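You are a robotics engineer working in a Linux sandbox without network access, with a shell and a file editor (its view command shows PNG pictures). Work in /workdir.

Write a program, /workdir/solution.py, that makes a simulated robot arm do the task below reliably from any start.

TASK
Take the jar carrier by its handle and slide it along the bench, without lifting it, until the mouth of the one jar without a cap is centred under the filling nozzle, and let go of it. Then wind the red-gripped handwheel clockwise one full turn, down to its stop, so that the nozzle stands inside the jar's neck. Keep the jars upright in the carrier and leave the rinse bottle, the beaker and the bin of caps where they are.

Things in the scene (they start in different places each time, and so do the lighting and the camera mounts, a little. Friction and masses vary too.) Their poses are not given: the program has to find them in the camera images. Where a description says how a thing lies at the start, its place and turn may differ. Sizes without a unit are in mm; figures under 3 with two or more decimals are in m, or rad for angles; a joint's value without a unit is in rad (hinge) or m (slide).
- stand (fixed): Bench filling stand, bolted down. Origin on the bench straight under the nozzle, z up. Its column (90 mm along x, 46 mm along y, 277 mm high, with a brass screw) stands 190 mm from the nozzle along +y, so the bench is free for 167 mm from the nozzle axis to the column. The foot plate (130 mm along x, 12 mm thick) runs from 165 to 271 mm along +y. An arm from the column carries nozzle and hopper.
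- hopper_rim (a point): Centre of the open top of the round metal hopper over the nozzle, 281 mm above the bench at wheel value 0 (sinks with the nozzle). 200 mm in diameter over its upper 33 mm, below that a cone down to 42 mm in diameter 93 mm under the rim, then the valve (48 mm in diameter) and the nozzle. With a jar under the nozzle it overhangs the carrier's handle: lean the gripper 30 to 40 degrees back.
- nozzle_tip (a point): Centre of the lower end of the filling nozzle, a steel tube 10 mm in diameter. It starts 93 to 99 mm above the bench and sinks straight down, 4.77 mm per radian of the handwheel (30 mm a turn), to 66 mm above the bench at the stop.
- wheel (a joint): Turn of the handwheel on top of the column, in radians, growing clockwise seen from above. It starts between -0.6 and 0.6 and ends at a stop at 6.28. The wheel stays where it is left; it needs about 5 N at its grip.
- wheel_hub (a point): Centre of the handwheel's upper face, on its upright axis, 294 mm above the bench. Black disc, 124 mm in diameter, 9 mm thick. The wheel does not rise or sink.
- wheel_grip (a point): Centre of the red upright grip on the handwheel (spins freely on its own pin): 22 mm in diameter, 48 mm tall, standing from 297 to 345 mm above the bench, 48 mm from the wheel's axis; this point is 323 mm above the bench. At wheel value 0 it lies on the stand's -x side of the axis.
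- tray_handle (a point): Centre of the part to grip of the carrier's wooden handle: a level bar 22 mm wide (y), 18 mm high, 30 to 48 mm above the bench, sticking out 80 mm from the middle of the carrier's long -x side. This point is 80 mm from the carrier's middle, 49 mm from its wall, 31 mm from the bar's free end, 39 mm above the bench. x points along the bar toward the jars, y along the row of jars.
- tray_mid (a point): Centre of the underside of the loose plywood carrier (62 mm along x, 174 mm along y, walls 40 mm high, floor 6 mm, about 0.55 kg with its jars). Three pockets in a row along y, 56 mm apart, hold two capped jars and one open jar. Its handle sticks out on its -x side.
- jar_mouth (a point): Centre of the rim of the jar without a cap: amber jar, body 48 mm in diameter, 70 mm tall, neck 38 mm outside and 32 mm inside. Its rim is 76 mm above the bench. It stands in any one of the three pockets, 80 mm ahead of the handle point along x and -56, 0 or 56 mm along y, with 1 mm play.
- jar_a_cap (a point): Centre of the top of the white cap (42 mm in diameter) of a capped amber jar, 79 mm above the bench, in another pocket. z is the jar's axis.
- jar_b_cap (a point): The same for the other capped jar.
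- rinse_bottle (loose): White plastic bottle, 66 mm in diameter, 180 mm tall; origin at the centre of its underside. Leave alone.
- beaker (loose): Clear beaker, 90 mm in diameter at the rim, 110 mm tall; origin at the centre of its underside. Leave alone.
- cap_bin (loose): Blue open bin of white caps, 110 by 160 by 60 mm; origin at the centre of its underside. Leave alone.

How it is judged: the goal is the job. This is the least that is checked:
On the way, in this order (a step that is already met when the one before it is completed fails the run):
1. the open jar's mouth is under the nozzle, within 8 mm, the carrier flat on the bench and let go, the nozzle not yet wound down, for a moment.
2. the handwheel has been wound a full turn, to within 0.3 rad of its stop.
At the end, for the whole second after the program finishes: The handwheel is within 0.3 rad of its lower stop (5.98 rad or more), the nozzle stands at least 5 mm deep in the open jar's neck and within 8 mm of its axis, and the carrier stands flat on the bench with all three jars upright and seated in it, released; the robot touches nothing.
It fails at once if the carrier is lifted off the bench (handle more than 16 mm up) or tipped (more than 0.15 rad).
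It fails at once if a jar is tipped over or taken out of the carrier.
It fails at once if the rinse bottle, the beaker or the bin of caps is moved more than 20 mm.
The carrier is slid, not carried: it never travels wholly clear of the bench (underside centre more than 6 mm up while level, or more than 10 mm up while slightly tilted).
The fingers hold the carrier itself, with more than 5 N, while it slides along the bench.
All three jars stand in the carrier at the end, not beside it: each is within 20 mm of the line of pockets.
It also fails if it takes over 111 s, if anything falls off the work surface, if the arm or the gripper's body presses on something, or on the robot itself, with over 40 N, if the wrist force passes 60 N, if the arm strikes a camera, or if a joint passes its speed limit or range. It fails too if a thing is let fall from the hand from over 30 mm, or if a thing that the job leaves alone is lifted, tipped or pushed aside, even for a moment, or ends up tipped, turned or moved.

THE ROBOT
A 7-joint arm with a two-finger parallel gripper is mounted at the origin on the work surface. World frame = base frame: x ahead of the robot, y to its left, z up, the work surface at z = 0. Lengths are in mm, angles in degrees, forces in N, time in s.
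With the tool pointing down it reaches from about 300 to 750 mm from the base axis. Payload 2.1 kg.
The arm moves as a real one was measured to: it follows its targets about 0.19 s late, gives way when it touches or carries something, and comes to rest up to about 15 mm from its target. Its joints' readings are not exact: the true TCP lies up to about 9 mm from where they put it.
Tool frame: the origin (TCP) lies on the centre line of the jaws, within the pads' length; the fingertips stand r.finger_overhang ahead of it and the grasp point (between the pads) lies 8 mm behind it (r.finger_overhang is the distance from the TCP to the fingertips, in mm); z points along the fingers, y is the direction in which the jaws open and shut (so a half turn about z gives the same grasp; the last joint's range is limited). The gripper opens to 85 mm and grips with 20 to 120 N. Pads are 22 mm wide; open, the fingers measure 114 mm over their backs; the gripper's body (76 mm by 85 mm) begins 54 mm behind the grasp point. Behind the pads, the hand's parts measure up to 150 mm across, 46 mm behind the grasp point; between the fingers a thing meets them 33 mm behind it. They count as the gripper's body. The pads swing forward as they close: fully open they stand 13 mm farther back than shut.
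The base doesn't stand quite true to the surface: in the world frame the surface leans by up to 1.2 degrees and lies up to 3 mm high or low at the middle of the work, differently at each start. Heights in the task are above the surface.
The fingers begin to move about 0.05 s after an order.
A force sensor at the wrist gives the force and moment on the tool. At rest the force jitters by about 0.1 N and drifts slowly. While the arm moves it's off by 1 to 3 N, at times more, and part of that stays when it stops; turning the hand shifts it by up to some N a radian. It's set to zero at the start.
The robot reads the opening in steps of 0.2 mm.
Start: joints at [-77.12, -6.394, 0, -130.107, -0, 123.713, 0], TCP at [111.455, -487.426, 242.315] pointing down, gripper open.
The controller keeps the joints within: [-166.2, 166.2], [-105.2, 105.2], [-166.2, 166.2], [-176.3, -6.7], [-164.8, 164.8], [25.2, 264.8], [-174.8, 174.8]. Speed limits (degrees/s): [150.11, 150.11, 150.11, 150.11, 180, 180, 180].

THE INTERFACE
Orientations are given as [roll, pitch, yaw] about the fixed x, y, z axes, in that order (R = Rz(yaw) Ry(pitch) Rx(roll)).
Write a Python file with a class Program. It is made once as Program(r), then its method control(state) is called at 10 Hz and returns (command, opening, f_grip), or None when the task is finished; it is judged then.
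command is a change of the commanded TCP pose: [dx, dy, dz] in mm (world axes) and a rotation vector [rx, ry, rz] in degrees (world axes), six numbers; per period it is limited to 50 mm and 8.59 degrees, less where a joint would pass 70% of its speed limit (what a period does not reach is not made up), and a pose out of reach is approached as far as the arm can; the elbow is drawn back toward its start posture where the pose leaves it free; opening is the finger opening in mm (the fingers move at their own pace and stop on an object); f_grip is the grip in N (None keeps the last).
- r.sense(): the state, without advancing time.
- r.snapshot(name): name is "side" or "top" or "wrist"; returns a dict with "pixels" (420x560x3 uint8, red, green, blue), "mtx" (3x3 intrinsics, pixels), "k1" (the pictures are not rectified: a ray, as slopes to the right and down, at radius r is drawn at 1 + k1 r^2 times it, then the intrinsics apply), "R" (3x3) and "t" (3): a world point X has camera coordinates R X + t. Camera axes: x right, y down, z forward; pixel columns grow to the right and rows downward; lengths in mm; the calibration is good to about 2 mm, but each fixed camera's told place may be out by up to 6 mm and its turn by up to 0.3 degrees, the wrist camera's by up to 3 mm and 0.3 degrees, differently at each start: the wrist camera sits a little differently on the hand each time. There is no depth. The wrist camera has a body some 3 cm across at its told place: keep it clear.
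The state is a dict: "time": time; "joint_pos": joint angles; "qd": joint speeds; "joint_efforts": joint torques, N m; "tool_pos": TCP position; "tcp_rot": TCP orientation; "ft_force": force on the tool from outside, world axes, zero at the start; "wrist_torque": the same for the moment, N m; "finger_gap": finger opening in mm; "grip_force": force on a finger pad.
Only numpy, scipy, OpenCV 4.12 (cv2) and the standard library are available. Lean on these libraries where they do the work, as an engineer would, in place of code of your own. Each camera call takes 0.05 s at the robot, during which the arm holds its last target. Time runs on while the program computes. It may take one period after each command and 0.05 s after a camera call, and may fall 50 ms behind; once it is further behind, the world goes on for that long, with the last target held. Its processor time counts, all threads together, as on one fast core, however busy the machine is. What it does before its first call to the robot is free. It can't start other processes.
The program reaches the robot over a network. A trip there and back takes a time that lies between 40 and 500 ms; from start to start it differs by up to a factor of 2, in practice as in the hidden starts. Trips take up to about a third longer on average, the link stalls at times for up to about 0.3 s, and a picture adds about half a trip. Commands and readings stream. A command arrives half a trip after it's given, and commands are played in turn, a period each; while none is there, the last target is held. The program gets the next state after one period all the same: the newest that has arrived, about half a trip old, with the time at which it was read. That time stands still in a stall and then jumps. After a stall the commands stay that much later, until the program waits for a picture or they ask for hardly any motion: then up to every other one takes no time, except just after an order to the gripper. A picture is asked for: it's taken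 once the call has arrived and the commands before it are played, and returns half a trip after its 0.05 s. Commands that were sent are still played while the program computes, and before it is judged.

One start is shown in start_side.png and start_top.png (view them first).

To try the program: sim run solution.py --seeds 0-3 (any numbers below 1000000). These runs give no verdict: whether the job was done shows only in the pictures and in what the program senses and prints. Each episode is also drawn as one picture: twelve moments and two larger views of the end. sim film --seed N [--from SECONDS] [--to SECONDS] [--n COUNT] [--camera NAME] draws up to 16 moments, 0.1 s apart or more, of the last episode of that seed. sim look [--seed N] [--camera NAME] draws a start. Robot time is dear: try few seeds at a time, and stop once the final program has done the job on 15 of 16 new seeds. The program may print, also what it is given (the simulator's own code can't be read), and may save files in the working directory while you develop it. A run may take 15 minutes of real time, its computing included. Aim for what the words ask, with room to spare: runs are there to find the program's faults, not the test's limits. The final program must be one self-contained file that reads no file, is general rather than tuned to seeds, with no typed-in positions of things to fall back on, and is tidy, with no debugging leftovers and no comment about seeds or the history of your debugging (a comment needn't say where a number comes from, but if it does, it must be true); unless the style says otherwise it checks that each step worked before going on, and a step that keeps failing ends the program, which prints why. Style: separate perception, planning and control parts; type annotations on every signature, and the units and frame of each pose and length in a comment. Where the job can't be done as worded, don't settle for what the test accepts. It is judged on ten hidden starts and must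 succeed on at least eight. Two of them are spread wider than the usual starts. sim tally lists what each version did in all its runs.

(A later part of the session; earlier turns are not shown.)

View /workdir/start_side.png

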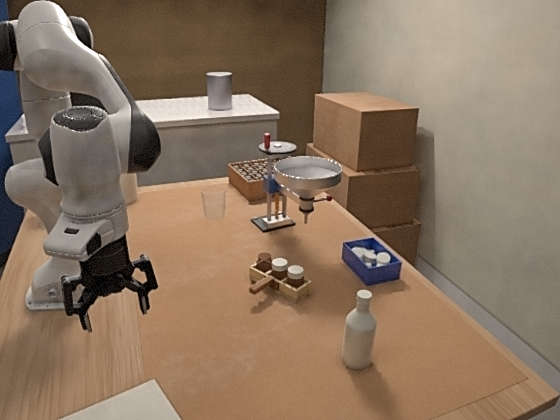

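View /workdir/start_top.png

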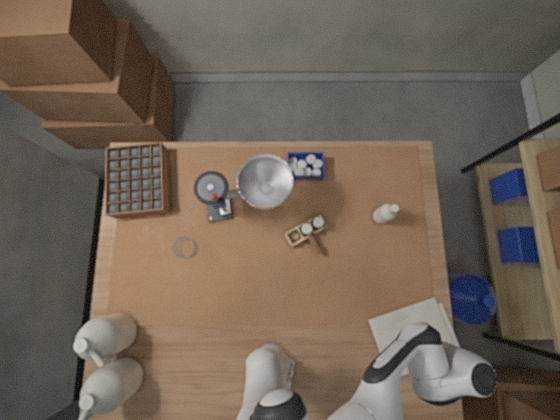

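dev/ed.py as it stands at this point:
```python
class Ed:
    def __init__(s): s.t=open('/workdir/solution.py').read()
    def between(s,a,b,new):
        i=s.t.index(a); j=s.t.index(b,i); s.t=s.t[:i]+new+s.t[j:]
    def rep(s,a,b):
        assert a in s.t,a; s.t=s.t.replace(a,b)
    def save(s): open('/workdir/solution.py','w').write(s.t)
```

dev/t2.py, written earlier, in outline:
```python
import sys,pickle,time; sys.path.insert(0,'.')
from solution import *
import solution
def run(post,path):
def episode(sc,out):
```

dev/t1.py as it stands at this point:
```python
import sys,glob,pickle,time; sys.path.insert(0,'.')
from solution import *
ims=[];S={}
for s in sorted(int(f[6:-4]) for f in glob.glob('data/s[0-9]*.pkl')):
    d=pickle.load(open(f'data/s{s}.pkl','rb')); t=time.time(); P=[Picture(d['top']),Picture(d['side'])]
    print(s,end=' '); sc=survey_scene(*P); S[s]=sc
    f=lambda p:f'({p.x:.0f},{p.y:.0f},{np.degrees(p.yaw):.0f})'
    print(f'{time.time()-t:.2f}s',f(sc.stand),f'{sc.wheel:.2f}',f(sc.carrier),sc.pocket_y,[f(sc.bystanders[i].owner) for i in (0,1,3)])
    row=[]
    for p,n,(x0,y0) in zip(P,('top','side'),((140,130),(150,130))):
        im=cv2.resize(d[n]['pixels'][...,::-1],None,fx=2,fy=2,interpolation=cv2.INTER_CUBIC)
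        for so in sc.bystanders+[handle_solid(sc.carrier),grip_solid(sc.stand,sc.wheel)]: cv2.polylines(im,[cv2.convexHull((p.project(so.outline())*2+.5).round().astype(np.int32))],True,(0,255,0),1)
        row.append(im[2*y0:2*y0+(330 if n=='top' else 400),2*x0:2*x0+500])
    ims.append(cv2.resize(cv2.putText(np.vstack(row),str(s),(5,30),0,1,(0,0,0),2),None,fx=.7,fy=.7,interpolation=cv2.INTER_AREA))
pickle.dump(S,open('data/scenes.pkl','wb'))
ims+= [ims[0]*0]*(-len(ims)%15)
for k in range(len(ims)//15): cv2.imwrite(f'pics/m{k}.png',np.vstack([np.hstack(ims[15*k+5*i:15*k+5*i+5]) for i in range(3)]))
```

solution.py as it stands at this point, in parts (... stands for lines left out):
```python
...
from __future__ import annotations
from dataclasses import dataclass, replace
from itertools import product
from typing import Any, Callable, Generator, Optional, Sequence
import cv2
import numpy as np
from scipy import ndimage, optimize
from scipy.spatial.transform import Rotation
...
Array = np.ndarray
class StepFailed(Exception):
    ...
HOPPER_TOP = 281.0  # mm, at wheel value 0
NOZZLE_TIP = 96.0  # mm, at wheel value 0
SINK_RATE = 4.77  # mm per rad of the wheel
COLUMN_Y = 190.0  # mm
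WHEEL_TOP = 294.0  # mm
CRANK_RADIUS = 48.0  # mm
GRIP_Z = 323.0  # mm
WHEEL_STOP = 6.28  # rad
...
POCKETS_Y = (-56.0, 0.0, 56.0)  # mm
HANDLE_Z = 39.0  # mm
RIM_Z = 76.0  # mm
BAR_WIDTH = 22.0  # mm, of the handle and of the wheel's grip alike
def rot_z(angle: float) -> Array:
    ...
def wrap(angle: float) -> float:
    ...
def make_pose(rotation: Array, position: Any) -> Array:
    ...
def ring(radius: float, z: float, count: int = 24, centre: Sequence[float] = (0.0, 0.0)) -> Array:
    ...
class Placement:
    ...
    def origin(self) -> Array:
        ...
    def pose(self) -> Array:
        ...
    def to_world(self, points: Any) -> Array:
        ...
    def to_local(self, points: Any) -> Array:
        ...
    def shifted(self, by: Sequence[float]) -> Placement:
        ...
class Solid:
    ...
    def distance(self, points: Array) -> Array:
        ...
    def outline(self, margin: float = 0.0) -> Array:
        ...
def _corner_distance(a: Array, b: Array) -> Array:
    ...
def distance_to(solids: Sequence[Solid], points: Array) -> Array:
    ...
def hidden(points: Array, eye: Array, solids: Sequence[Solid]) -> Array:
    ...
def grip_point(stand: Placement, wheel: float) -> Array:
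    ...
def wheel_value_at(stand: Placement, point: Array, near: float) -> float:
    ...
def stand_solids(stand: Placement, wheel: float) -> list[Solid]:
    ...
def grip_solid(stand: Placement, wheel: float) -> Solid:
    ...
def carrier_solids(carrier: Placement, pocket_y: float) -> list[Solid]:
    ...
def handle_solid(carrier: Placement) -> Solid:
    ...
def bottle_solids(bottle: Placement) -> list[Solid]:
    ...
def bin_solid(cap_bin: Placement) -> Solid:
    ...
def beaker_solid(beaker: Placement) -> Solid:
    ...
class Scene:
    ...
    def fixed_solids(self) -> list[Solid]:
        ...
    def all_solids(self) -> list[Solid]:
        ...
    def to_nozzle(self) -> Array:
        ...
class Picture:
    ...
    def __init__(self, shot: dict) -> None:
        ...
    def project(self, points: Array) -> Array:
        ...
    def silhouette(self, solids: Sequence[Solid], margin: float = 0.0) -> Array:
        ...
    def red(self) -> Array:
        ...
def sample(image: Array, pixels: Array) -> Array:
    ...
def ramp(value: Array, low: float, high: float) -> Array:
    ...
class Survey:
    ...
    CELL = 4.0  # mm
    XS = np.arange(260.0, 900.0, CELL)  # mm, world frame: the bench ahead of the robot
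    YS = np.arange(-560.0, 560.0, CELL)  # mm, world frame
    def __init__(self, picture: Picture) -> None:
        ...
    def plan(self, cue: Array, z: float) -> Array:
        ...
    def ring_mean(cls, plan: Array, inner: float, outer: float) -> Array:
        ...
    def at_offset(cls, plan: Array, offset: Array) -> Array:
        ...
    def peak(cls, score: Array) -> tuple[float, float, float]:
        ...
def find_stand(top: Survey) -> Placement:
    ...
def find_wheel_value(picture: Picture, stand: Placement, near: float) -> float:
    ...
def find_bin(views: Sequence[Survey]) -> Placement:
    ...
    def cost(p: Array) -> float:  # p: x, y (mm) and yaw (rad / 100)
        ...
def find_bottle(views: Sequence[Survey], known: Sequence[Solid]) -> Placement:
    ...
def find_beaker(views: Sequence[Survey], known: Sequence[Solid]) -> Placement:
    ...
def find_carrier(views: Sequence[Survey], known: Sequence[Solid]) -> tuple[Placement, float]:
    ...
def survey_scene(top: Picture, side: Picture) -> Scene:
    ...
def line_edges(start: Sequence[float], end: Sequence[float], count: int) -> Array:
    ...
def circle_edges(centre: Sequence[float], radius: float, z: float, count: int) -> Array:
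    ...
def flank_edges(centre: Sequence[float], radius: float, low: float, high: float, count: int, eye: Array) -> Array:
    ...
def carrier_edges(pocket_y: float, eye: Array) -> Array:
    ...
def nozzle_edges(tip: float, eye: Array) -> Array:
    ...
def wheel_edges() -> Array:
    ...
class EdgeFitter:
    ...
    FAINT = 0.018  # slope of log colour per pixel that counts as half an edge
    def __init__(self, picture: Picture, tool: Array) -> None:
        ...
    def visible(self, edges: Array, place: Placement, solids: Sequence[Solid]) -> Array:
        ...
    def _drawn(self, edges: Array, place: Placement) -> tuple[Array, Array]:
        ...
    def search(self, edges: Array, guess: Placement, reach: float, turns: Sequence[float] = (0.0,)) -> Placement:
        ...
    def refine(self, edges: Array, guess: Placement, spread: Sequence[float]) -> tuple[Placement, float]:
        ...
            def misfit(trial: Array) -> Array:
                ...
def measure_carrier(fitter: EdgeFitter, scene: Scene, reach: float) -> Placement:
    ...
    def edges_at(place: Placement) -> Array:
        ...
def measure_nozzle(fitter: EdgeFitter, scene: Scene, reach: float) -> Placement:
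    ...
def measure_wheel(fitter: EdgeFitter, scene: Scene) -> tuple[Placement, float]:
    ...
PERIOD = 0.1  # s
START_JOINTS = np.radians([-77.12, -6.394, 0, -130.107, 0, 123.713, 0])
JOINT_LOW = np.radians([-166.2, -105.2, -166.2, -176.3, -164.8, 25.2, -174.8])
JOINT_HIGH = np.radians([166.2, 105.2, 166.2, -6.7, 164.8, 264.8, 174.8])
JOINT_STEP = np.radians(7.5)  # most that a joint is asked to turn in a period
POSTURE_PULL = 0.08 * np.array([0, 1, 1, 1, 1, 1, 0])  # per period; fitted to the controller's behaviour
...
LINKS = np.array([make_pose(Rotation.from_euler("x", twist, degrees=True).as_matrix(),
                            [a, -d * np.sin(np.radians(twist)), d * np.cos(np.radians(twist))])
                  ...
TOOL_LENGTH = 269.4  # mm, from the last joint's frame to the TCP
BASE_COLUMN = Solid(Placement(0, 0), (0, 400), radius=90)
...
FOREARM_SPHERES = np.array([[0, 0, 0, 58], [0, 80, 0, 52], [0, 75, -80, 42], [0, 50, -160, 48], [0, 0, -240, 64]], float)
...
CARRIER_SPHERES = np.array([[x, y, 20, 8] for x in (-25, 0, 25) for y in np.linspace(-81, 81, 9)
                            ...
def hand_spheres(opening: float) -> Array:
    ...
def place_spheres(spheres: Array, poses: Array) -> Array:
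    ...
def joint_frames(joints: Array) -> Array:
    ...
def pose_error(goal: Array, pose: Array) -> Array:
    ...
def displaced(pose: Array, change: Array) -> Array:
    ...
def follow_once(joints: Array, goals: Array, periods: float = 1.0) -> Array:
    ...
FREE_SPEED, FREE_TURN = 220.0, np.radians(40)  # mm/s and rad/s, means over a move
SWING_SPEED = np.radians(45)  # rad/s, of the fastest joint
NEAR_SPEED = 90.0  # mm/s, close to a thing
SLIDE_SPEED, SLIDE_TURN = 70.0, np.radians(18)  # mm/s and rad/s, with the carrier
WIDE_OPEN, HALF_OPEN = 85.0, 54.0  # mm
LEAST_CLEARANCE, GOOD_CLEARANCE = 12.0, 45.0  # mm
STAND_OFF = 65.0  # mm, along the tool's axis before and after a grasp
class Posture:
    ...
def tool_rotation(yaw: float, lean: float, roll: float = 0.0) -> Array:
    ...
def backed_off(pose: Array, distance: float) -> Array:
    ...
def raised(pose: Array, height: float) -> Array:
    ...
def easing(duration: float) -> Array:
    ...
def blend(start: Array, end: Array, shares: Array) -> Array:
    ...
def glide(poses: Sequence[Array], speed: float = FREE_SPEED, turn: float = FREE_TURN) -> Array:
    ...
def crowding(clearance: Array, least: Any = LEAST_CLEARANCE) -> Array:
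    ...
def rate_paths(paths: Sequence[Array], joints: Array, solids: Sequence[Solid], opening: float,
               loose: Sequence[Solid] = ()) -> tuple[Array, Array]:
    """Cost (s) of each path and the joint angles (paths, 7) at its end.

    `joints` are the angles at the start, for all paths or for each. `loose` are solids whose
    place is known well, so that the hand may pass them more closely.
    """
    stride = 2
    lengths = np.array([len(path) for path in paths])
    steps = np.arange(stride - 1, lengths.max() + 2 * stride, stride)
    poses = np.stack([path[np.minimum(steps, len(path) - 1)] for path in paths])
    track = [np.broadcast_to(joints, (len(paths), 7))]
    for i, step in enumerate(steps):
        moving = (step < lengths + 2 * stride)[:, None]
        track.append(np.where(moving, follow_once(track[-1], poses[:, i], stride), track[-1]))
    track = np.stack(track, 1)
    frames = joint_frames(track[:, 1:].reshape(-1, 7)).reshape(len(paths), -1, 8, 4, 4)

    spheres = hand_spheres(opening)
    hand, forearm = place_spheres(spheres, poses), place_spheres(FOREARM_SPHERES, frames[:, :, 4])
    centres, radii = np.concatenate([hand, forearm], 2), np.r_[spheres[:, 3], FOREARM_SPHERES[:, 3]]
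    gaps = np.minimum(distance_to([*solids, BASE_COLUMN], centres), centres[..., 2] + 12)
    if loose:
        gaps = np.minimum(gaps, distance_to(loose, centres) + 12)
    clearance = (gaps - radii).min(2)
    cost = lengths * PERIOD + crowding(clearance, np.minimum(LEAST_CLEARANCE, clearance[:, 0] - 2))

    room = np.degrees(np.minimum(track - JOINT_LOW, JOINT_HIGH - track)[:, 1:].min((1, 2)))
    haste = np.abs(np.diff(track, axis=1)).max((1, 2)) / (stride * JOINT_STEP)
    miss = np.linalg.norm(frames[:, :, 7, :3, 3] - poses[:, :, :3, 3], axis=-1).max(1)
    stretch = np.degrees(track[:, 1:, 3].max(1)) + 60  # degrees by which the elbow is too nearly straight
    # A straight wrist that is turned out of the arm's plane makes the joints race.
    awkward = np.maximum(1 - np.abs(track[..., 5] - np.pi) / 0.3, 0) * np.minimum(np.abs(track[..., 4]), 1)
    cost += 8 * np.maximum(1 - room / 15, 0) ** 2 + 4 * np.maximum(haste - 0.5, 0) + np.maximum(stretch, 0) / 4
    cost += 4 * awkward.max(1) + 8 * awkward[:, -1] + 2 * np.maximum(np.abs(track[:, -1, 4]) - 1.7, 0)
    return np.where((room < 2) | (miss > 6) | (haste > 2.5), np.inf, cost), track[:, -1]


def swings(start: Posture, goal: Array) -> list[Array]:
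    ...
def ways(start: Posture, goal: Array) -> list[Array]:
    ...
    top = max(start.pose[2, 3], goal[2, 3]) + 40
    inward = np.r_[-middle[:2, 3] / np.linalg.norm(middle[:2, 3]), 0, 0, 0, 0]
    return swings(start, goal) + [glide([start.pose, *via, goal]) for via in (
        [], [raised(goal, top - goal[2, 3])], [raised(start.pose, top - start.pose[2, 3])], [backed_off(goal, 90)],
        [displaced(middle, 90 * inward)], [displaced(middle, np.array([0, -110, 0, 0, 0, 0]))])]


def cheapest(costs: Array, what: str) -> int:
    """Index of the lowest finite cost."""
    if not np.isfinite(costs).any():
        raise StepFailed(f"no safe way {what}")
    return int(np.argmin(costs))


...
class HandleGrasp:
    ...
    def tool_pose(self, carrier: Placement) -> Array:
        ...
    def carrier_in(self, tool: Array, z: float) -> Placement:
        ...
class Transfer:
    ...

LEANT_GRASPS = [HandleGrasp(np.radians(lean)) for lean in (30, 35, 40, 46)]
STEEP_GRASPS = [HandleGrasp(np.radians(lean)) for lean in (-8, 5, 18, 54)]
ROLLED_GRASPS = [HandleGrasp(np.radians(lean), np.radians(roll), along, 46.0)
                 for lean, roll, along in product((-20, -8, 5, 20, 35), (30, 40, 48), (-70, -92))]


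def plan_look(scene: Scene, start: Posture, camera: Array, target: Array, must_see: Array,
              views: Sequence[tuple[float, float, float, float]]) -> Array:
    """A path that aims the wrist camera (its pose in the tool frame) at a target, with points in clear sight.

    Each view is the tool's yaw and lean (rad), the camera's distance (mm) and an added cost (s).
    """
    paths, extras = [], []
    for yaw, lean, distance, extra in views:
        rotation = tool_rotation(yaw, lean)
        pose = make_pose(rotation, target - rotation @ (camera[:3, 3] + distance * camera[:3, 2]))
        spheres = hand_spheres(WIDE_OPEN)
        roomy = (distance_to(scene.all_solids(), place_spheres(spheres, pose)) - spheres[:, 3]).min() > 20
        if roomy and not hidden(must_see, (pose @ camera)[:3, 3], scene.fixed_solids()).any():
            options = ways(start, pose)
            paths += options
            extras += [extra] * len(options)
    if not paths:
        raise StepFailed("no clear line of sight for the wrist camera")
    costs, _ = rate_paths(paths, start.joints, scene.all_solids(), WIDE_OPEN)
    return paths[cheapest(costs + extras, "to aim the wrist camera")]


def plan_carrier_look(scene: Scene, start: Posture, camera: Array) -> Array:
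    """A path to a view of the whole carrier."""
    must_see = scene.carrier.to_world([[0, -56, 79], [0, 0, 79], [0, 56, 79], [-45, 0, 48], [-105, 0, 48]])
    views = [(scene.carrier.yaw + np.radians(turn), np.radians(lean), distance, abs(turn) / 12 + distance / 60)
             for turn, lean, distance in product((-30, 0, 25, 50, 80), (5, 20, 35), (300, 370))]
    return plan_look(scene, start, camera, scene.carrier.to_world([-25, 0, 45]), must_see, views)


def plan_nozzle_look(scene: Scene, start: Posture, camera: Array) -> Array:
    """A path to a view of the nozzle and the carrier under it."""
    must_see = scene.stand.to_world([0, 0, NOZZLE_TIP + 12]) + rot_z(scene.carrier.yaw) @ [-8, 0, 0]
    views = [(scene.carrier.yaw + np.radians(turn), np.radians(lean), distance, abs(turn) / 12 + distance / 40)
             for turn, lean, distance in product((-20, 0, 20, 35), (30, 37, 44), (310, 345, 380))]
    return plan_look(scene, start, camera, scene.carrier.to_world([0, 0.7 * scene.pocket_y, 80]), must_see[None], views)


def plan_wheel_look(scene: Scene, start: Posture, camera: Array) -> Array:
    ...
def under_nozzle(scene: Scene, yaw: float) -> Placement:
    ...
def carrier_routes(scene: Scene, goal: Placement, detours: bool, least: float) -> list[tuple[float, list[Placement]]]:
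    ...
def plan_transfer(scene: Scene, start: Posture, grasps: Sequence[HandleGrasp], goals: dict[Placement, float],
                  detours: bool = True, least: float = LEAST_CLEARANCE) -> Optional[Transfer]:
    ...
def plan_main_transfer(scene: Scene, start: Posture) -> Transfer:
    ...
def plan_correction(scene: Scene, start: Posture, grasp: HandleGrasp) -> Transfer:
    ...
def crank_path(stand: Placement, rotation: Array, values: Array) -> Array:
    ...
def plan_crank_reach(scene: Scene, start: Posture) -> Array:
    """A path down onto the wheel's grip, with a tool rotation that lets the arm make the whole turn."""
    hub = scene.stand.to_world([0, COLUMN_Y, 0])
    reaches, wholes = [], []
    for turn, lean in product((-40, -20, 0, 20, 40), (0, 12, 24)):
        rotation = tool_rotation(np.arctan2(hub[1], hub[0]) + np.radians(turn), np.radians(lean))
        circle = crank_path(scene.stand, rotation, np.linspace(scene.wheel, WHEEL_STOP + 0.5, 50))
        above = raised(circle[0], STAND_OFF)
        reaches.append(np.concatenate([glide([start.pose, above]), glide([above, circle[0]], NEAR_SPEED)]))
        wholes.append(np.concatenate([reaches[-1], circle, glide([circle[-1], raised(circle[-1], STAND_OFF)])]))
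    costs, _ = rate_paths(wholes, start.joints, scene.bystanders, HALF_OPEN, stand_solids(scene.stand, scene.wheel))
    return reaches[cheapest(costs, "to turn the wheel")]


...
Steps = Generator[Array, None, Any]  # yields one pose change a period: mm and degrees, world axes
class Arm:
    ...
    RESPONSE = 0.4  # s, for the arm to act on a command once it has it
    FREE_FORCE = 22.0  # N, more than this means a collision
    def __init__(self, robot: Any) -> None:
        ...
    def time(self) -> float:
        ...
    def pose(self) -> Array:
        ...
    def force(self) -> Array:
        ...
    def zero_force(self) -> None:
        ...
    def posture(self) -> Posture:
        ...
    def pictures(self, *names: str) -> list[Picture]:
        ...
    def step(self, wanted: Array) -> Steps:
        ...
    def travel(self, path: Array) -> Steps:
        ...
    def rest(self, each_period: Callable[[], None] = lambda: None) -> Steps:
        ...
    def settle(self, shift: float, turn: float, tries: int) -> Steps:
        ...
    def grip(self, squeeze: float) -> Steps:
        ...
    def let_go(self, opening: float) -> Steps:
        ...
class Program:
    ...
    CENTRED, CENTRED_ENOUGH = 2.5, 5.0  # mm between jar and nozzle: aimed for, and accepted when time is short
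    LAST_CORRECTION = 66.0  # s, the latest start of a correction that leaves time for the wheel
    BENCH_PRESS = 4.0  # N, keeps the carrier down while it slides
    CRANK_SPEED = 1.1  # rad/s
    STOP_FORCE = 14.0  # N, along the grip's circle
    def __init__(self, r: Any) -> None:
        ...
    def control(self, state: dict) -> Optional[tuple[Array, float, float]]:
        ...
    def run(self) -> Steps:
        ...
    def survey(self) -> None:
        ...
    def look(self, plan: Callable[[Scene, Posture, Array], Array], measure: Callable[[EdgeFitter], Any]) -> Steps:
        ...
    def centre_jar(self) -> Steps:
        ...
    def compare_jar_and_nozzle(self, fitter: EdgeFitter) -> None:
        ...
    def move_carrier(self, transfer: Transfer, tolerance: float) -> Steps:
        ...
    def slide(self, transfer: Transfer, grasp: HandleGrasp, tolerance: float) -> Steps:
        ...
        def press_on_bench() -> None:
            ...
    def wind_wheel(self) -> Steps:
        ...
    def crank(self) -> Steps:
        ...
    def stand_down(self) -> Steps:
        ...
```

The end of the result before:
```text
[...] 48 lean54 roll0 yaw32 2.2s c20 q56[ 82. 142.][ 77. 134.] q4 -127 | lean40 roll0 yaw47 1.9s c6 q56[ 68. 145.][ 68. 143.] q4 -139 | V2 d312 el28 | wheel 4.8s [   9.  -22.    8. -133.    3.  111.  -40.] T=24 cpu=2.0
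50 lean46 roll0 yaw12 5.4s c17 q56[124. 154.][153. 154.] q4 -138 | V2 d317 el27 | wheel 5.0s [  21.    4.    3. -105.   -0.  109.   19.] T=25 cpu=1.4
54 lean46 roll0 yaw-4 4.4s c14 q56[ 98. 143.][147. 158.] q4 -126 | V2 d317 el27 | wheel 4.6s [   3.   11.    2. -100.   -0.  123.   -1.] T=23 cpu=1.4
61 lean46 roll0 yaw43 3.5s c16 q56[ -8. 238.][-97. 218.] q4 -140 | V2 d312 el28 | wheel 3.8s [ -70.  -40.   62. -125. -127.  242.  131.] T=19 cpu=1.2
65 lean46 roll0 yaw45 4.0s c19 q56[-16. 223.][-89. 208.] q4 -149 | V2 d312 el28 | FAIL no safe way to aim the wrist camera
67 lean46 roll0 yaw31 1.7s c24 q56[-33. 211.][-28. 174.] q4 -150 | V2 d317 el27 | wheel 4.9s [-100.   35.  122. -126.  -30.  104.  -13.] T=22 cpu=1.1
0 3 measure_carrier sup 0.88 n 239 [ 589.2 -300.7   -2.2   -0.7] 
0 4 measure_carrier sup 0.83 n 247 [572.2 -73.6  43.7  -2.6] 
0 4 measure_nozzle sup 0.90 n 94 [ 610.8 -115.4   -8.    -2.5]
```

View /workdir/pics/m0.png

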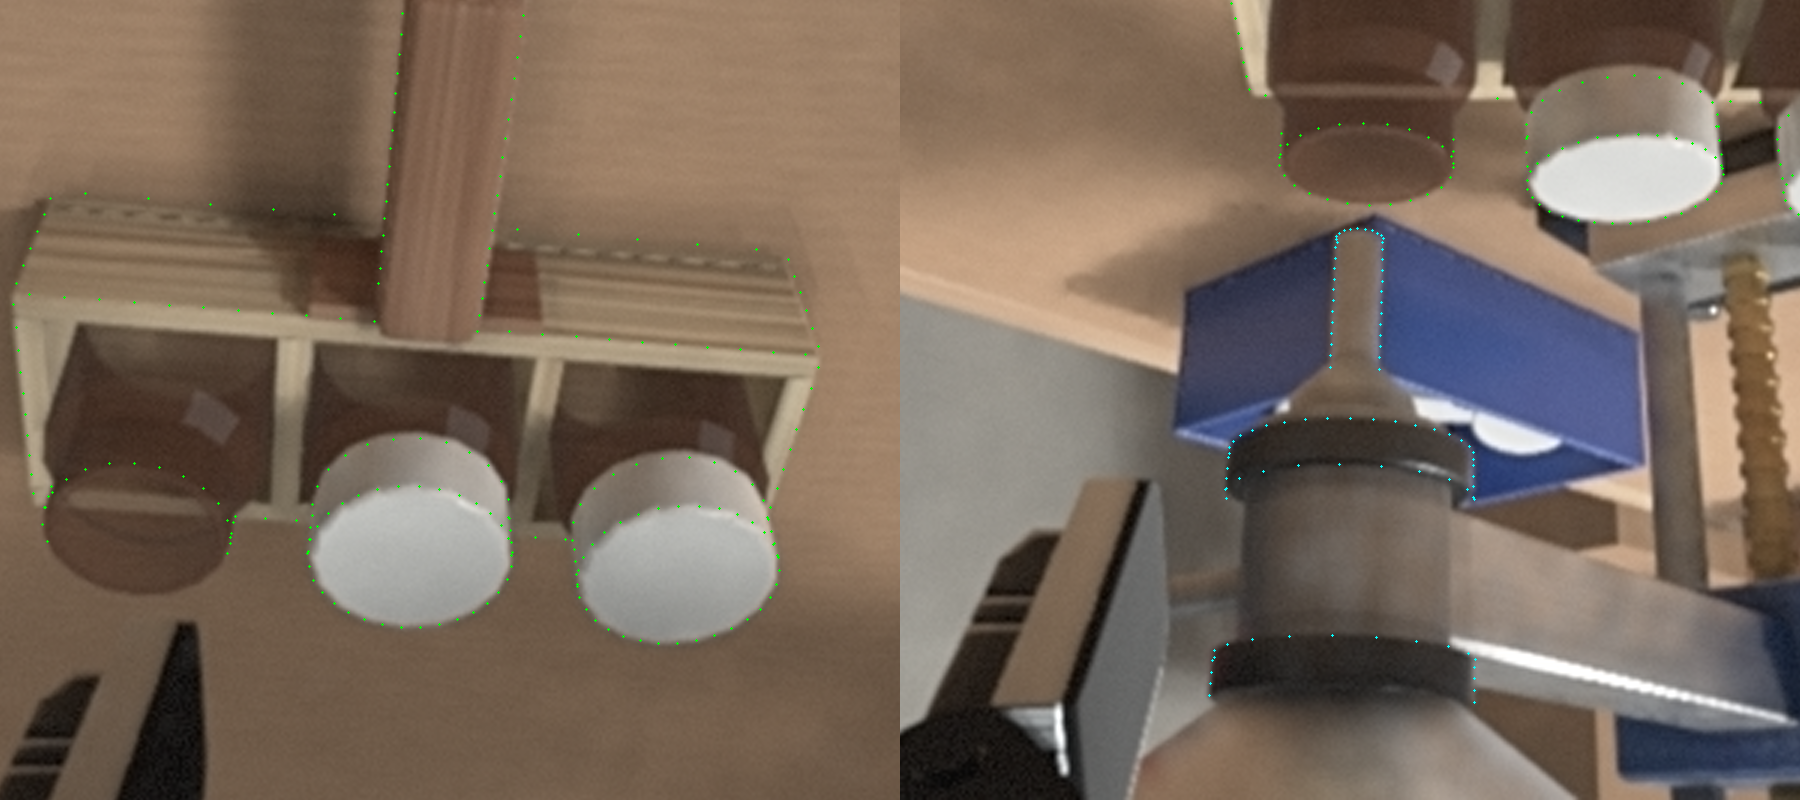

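```bash
cd /workdir; cat > dev/b4.py <<'EE'
from ed import Ed
e=Ed()
e.rep('''    cost += 4 * awkward.max(1) + 8 * awkward[:, -1] + 2 * np.maximum(np.abs(track[:, -1, 4]) - 1.7, 0)
''','''    # So does the way back from a wrist left turned far out, above all if it is bent backward.
    twist, backward = np.abs(track[:, -1, 4]), track[:, -1, 5] > np.pi
    cost += 4 * awkward.max(1) + 8 * awkward[:, -1]
    cost += np.where(backward, 10 * np.maximum(twist - 0.5, 0), 3 * np.maximum(twist - 1.7, 0))
''')
e.save()
EE
(cd dev; python3 b4.py)
cat > dev/t4.py <<'E'
import sys;sys.path.insert(0,'dev')
from t2 import *
from multiprocessing import Pool
def make(seed):
    g=np.random.default_rng(seed);U=g.uniform
    while 1:
        st=Placement(U(465,705),U(-160,115),np.radians(U(-13,25)));w=U(-.6,.6)
        c=Placement(U(415,675),U(-375,-100),np.radians(U(-36,36)));py=g.choice([-56.,0,56.])
        b=Placement(U(760,850),U(-150,100),U(-.5,.35)) if U()<.9 else Placement(U(680,720),U(-220,-130),U(-.2,.2))
        by=[bin_solid(b)]+bottle_solids(Placement(U(545,650),U(-525,-420)))+[beaker_solid(Placement(U(350,490),U(265,410)))]
        sc=Scene(st,w,c,py,by)
        if (distance_to(sc.fixed_solids(),place_spheres(CARRIER_SPHERES,c.pose))-8).min()>15 and by[0].distance(st.origin+[0,0,20])>55 and distance_to(stand_solids(st,w),by[-1].owner.origin+[0,0,5])>55: return sc
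def one(seed):
    sc=make(seed);out=[];f=lambda p:f'({p.x:.0f},{p.y:.0f},{np.degrees(p.yaw):.0f})'
    d=f'{seed} st{f(sc.stand)} c{f(sc.carrier)} {sc.pocket_y} rel{-sc.carrier.to_local(sc.stand.origin)[:2]-[88,0]} bin{f(sc.bystanders[0].owner)}'
    try: episode(sc,out)
    except StepFailed as e:
        tb=e.__traceback__.tb_next.tb_next;out.append('FAIL '+tb.tb_frame.f_code.co_name)
    return d+' '+' | '.join(out)
if __name__=='__main__':
    R=Pool(4).map(one,range(int(sys.argv[1])));open('dev/t4.txt','w').write('\n'.join(R))
    for r in R:
        if 'FAIL' in r or 'REPL' in r: print(r)
    print('fail',sum('FAIL' in r for r in R),'staged',sum(r.count('lean')>1 for r in R),'staged2',sum(r.count('lean')>2 for r in R),'rolled',sum(any(f'roll{k}' in r for k in (3,4)) for r in R))
E
OMP_NUM_THREADS=1 OPENBLAS_NUM_THREADS=1 python3 dev/t4.py 300
```

```text
2 st(528,-78,18) c(571,-175,-22) 56.0 rel[-11. -73.] bin(819,-9,-21) lean40 roll0 yaw7 1.9s c31 q56[ 11. 224.][-36. 221.] q4 -159 | V2 d383 el42 | REPLANNED | wheel 6.6s [  14.  -32.  -11. -147.   16.  131.  -59.] T=27 cpu=1.3
15 st(559,-96,7) c(501,-125,-2) 0.0 rel[-144.  -31.] bin(711,-149,-3) lean30 roll0 yaw25 2.7s c41 q56[ 29. 214.][ 22. 186.] q4 -152 | V2 d312 el28 | REPLANNED | wheel 4.8s [  11.   -9.    2. -120.    0.  111.  -17.] T=21 cpu=1.8
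51 st(691,-76,-3) c(619,-315,22) 0.0 rel[-244. -195.] bin(804,77,10) FAIL plan_main_transfer
74 st(680,-17,13) c(562,-231,-36) 56.0 rel[ -59. -242.] bin(711,-174,11) FAIL plan_main_transfer
111 st(502,-113,6) c(615,-345,21) 0.0 rel[ -68. -257.] bin(778,-65,6) FAIL plan_main_transfer
135 st(699,9,-3) c(540,-289,-20) 0.0 rel[-137. -335.] bin(823,27,20) lean46 roll0 yaw16 4.7s c15 q56[-12. 232.][-19. 216.] q4 -139 | V2 d312 el28 | FAIL plan_wheel_look
139 st(565,-1,-8) c(662,-351,19) 0.0 rel[-113. -362.] bin(828,-130,-23) FAIL plan_main_transfer
142 st(470,-130,12) c(615,-125,-20) -56.0 rel[47. 53.] bin(801,-12,11) FAIL plan_carrier_look
183 st(693,88,13) c(616,-170,26) 0.0 rel[-270. -198.] bin(809,80,-12) lean35 roll0 yaw-18 5.8s c34 q56[ 78. 158.][ 59. 190.] q4 -128 | V2 d312 el28 | FAIL plan_wheel_look
194 st(673,78,-3) c(536,-112,-14) 0.0 rel[-174. -218.] bin(697,-132,-9) lean35 roll0 yaw2 4.4s c23 q56[  7. 221.][  8. 206.] q4 -143 | V2 d312 el28 | FAIL plan_wheel_look
215 st(521,-149,-2) c(575,-113,-12) 56.0 rel[-42.  47.] bin(769,31,-3) FAIL plan_carrier_look
217 st(671,39,15) c(504,-126,12) 56.0 rel[-287. -125.] bin(680,-134,5) FAIL plan_main_transfer
218 st(502,41,-5) c(536,-152,-23) -56.0 rel[  21. -164.] bin(687,-209,-4) lean35 roll0 yaw40 3.8s c35 q56[-29. 222.][-65. 241.] q4 -159 | V2 d312 el28 | FAIL plan_crank_reach
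225 st(610,-41,25) c(586,-126,-7) -56.0 rel[-101.  -87.] bin(843,-10,-26) lean40 roll0 yaw11 1.9s c25 q56[ -9. 224.][-15. 222.] q4 -156 | V2 d312 el28 | FAIL plan_crank_reach
227 st(584,-25,-6) c(637,-280,-32) -56.0 rel[  91. -188.] bin(776,-55,15) lean46 roll0 yaw33 3.8s c30 q56[  7. 221.][-54. 216.] q4 -153 | V2 d347 el28 | FAIL plan_wheel_look
257 st(568,-44,-13) c(533,-236,-32) 0.0 rel[ -14. -181.] bin(778,47,-27) lean40 roll0 yaw-19 2.8s c21 q56[ 14. 225.][ 24. 223.] q4 -159 | V2 d312 el28 | FAIL plan_wheel_look
274 st(699,-97,5) c(563,-197,-33) -56.0 rel[-149. -157.] bin(838,-10,-23) lean46 roll0 yaw-13 2.9s c28 q56[-149.  151.][-144.  156.] q4 -124 | V2 d383 el42 | FAIL plan_wheel_look
287 st(669,36,-13) c(621,-115,-6) 0.0 rel[-121. -156.] bin(781,18,2) lean40 roll0 yaw-2 2.8s c16 q56[ -6. 220.][ 10. 215.] q4 -145 | V2 d312 el28 | FAIL plan_wheel_look
298 st(589,12,4) c(557,-207,-32) 0.0 rel[   1. -203.] bin(766,-101,-26) lean40 roll0 yaw16 2.9s c17 q56[ 19. 222.][-25. 221.] q4 -156 | V2 d312 el28 | FAIL plan_crank_reach
fail 17 staged 28 staged2 0 rolled 9
```

```bash
cd /workdir; cat > dev/b5.py <<'EE'
from ed import Ed
e=Ed()
e.between("def plan_look(","def plan_carrier_look",'''def best_way(scene: Scene, start: Posture, goals: Sequence[tuple[Array, float]]) -> tuple[float, Array, Posture]:
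    """The cheapest free path to any of the poses, each with an added cost (s): its cost, itself, and its end."""
    options = [(path, extra) for pose, extra in goals for path in ways(start, pose)]
    costs, joints = rate_paths([path for path, _ in options], start.joints, scene.all_solids(), WIDE_OPEN)
    costs += [extra for _, extra in options]
    best = int(np.argmin(costs))
    return costs[best], options[best][0], Posture(options[best][0][-1], joints[best])


def plan_free_move(scene: Scene, start: Posture, goals: Sequence[tuple[Array, float]]) -> Array:
    """A path to one of the poses; by way of an upright pose near the robot if the direct ones are poor."""
    cost, path, _ = best_way(scene, start, goals)
    if cost > 12 + min(extra for _, extra in goals):
        heading = np.arctan2(start.pose[1, 3], start.pose[0, 3])
        uprights = [(make_pose(tool_rotation(heading + aside, 0.1), rot_z(heading + aside) @ [radius, 0, z]), 0.0)
                    for aside, (radius, z) in product((-0.6, -0.3, 0.0), ((340, 330), (420, 260)))]
        first_cost, first, halfway = best_way(scene, start, uprights)
        second_cost, second, _ = best_way(scene, halfway, goals)
        if first_cost + second_cost < cost:
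            cost, path = first_cost + second_cost, np.concatenate([first, second])
    if not np.isfinite(cost):
        raise StepFailed("no safe way to aim the wrist camera")
    return path


def plan_look(scene: Scene, start: Posture, camera: Array, target: Array, landmarks: Array,
              views: Sequence[tuple[float, float, float, float]]) -> Array:
    """A path that aims the wrist camera (its pose in the tool frame) at a target, with landmarks in sight.

    Each view is the tool's yaw and lean (rad), the camera's distance (mm) and an added cost (s).
    """
    goals, spheres = [], hand_spheres(WIDE_OPEN)
    for yaw, lean, distance, extra in views:
        rotation = tool_rotation(yaw, lean)
        pose = make_pose(rotation, target - rotation @ (camera[:3, 3] + distance * camera[:3, 2]))
        roomy = (distance_to(scene.all_solids(), place_spheres(spheres, pose)) - spheres[:, 3]).min() > 20
        unseen = hidden(landmarks, (pose @ camera)[:3, 3], scene.fixed_solids()).mean()
        if roomy and unseen < 0.45:
            goals.append((pose, extra + 30 * unseen))
    if not goals:
        raise StepFailed("no clear line of sight for the wrist camera")
    return plan_free_move(scene, start, goals)


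''')
e.rep("must_see = scene.carrier","landmarks = scene.carrier")
e.rep("[-25, 0, 45]), must_see,","[-25, 0, 45]), landmarks,")
e.rep("    must_see = scene.stand.to_world([0, 0, NOZZLE_TIP + 12]) + rot_z(scene.carrier.yaw) @ [-8, 0, 0]\n","    landmarks = scene.stand.to_world([[0, 0, 100], [0, 0, 140], [0, 0, 150]]) + rot_z(scene.carrier.yaw) @ [-30, 0, 0]\n")
e.rep("80]), must_see[None], views","80]), landmarks, views")
e.rep("product((-30, 0, 25, 50, 80), (5, 20, 35), (300, 370))","product((-30, 0, 25, 50, 80), (5, 20, 35), (310, 380))")
e.rep("scene.carrier.to_world([-25, 0, 45])","scene.carrier.to_world([-15, 0, 55])")
e.between("def cheapest","# ====","")
e.rep('''    return reaches[cheapest(costs, "to turn the wheel")]''','''    if not np.isfinite(costs).any():
        raise StepFailed("no safe way to turn the wheel")
    return reaches[int(np.argmin(costs))]''')
e.save()
EE
(cd dev; python3 b5.py); OMP_NUM_THREADS=1 OPENBLAS_NUM_THREADS=1 python3 dev/t4.py 300
cat > dev/t5.py <<'E'
import sys;sys.path.insert(0,'dev')
from t4 import *
o=solution.rate_paths
def rp(paths,*a):
    r=o(paths,*a);print('  rate',len(paths),np.isfinite(r[0]).sum(),r[0].min());return r
solution.rate_paths=rp
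for s in sys.argv[1:]:
    sc=make(int(s)) if s[0]!='s' else pickle.load(open('data/scenes.pkl','rb'))[int(s[1:])]
    print(s,sc.bystanders[1].owner,sc.carrier)
    for g in LEANT_GRASPS+STEEP_GRASPS+ROLLED_GRASPS:
        sp=hand_spheres(g.opening);C=place_spheres(sp,g.tool_pose(sc.carrier));D=np.array([so.distance(C)-sp[:,3] for so in sc.fixed_solids()])
        print(np.degrees([g.lean,g.roll]),g.along,round(D.min()),np.array(np.unravel_index(D.argmin(),D.shape)),round((C[:,2]-sp[:,3]).min()),round((distance_to(carrier_solids(sc.carrier,0),C)-sp[:,3]).min()),end=' | ')
    print()
    try: episode(sc,[])
    except StepFailed as e: print(e)
E
python3 dev/t5.py 111 s16
```

```text
51 st(691,-76,-3) c(619,-315,22) 0.0 rel[-244. -195.] bin(804,77,10) FAIL plan_main_transfer
74 st(680,-17,13) c(562,-231,-36) 56.0 rel[ -59. -242.] bin(711,-174,11) FAIL plan_main_transfer
111 st(502,-113,6) c(615,-345,21) 0.0 rel[ -68. -257.] bin(778,-65,6) FAIL plan_main_transfer
139 st(565,-1,-8) c(662,-351,19) 0.0 rel[-113. -362.] bin(828,-130,-23) FAIL plan_main_transfer
142 st(470,-130,12) c(615,-125,-20) -56.0 rel[47. 53.] bin(801,-12,11) FAIL plan_carrier_look
215 st(521,-149,-2) c(575,-113,-12) 56.0 rel[-42.  47.] bin(769,31,-3) FAIL plan_carrier_look
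217 st(671,39,15) c(504,-126,12) 56.0 rel[-287. -125.] bin(680,-134,5) FAIL plan_main_transfer
218 st(502,41,-5) c(536,-152,-23) -56.0 rel[  21. -164.] bin(687,-209,-4) lean40 roll0 yaw40 3.8s c33 q56[-22. 231.][-61. 249.] q4 -159 | V2 d383 el42 | REPLANNED | wheel 7.0s [  19.   -6.    5. -117.    1.  111.   19.] T=28 cpu=1.6
fail 7 staged 30 staged2 0 rolled 9
111 Placement(x=553.2965520414739, y=-481.31892291021586, yaw=0.0, z=0.0) Placement(x=614.5710280263195, y=-344.96244880776476, yaw=np.float64(0.3739708243851445), z=0.0)
[30.  0.] -88.0 1 [11  3] 25 46 | [35.  0.] -88.0 2 [11  3] 25 45 | [40.  0.] -88.0 3 [11  3] 25 45 | [46.  0.] -88.0 4 [11  3] 25 45 | [-8.  0.] -88.0 7 [11  3] 25 32 | [5. 0.] -88.0 2 [11  3] 25 46 | [18.  0.] -88.0 0 [11  3] 25 46 | [54.  0.] -88.0 6 [11  3] 23 45 | [-20.  30.] -70 -25 [12 18] 11 -2 | [-20.  30.] -92 -16 [12 18] 11 12 | [-20.  40.] -70 -34 [12 18] 7 -11 | [-20.  40.] -92 -22 [12 18] 7 6 | [-20.  48.] -70 -30 [11 18] 5 -18 | [-20.  48.] -92 -30 [11 18] 5 2 | [-8. 30.] -70 -6 [12 18] 11 10 | [-8. 30.] -92 -19 [11 12] 11 27 | [-8. 40.] -70 -22 [11 18] 7 3 | [-8. 40.] -92 -31 [11 12] 7 22 | [-8. 48.] -70 -27 [11 18] 5 -2 | [-8. 48.] -92 -41 [11 13] 5 19 | [ 5. 30.] -70 -26 [12 14] 11 25 | [ 5. 30.] -92 -30 [12 13] 11 44 | [ 5. 40.] -70 -38 [12 14] 7 20 | [ 5. 40.] -92 -51 [12 13] 7 40 | [ 5. 48.] -70 -43 [11 13] 5 17 | [ 5. 48.] -92 -53 [11 12] 5 38 | [20. 30.] -70 -29 [12 14] 11 28 | [20. 30.] -92 -22 [11  4] 11 50 | [20. 40.] -70 -41 [12 13] 7 28 | [20. 40.] -92 -34 [11 13] 7 50 | [20. 48.] -70 -49 [11 12] 5 28 | [20. 48.] -92 -41 [11 13] 5 50 | [35. 30.] -70 -18 [11  4] 11 27 | [35. 30.] -92 -11 [11  3] 11 49 | [35. 40.] -70 -24 [11  4] 7 27 | [35. 40.] -92 -12 [11  4] 7 49 | [35. 48.] -70 -31 [11 12] 5 27 | [35. 48.] -92 -16 [11 12] 5 49 | 
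  rate 201 169 2.4000000000000004
  rate 7 1 13.344084778241477
  rate 10 5 6.014921704760415
  rate 10 8 8.346253871242105
  rate 10 5 5.137945896081377
  rate 6 0 inf
  rate 10 6 7.826915238461433
  rate 10 5 5.613048741108327
  rate 10 8 5.447183900705042
  rate 10 5 3.6770453205302625
  rate 9 7 4.878841410802343
  rate 10 5 5.0620884600390195
  rate 10 8 5.3596791285702965
  rate 10 5 4.911292734162597
  rate 9 7 5.01213509518189
  rate 10 5 5.681210233489539
  rate 7 1 13.344084778241477
  rate 10 5 6.014921704760415
  rate 10 8 8.346253871242105
  rate 10 5 5.137945896081377
  rate 6 0 inf
  rate 10 6 7.826915238461433
  rate 10 5 5.613048741108327
  rate 10 8 5.447183900705042
  rate 10 5 3.6770453205302625
  rate 9 7 4.878841410802343
  rate 10 5 5.0620884600390195
  rate 10 8 5.3596791285702965
  rate 10 5 4.911292734162597
  rate 9 7 5.01213509518189
  rate 10 5 5.681210233489539
no safe way to take the carrier by its handle and slide it under the nozzle
s16 Placement(x=604.0, y=-436.0, yaw=0.0, z=0.0) Placement(x=628.0, y=-108.0, yaw=np.float64(0.0), z=0.0)
[30.  0.] -88.0 -57 [ 1 15] 25 46 | [35.  0.] -88.0 -50 [ 1 15] 25 45 | [40.  0.] -88.0 -39 [ 1 15] 25 45 | [46.  0.] -88.0 -23 [ 1 15] 25 45 | [-8.  0.] -88.0 -57 [ 0 16] 25 32 | [5. 0.] -88.0 -69 [ 1 14] 25 46 | [18.  0.] -88.0 -74 [ 1 14] 25 46 | [54.  0.] -88.0 -13 [ 3 10] 23 45 | [-20.  30.] -70 -13 [ 5 12] 11 -2 | [-20.  30.] -92 -19 [ 5 13] 11 12 | [-20.  40.] -70 2 [ 5 12] 7 -11 | [-20.  40.] -92 0 [ 5 12] 7 6 | [-20.  48.] -70 14 [5 9] 5 -18 | [-20.  48.] -92 14 [5 9] 5 2 | [-8. 30.] -70 -19 [ 5 12] 11 10 | [-8. 30.] -92 -22 [ 1 16] 11 27 | [-8. 40.] -70 -1 [ 5 12] 7 3 | [-8. 40.] -92 4 [ 5 12] 7 22 | [-8. 48.] -70 11 [5 9] 5 -2 | [-8. 48.] -92 16 [5 9] 5 19 | [ 5. 30.] -70 -38 [ 1 16] 11 25 | [ 5. 30.] -92 -43 [ 1 16] 11 44 | [ 5. 40.] -70 -1 [ 1 16] 7 20 | [ 5. 40.] -92 -4 [ 1 16] 7 40 | [ 5. 48.] -70 14 [5 9] 5 17 | [ 5. 48.] -92 4 [2 9] 5 38 | [20. 30.] -70 -39 [ 1 16] 11 28 | [20. 30.] -92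 -35 [ 1 16] 11 50 | [20. 40.] -70 -2 [ 1 16] 7 28 | [20. 40.] -92 -14 [3 9] 7 50 | [20. 48.] -70 6 [2 9] 5 28 | [20. 48.] -92 -8 [3 9] 5 50 | [35. 30.] -70 -20 [ 3 12] 11 27 | [35. 30.] -92 -17 [3 9] 11 49 | [35. 40.] -70 -12 [3 9] 7 27 | [35. 40.] -92 -28 [3 9] 7 49 | [35. 48.] -70 -10 [3 9] 5 27 | [35. 48.] -92 -21 [3 9] 5 49 | 
  rate 7 7 6.437474593771611
  rate 7 0 inf
  rate 10 3 9.343299727531097
  rate 10 4 5.5292549496108805
  rate 6 0 inf
  rate 8 0 inf
  rate 10 2 7.196613646962387
  rate 10 4 3.9443895501909907
  rate 9 7 4.898104265632245
  rate 10 4 4.482561281881981
  rate 10 5 9.301045055611516
  rate 10 4 5.222891057541002
  rate 9 9 4.687804234216502
  rate 10 4 4.949859871840753
  rate 28 0 inf
  rate 7 0 inf
  rate 10 3 9.343299727531097
  rate 10 4 5.5292549496108805
  rate 6 0 inf
  rate 8 0 inf
  rate 10 2 7.196613646962387
  rate 10 4 3.9443895501909907
  rate 9 7 4.898104265632245
  rate 10 4 4.482561281881981
  rate 10 5 9.301045055611516
  rate 10 4 5.222891057541002
  rate 9 9 4.687804234216502
  rate 10 4 4.949859871840753
  rate 28 0 inf
no safe way to take the carrier by its handle and slide it under the nozzle
```

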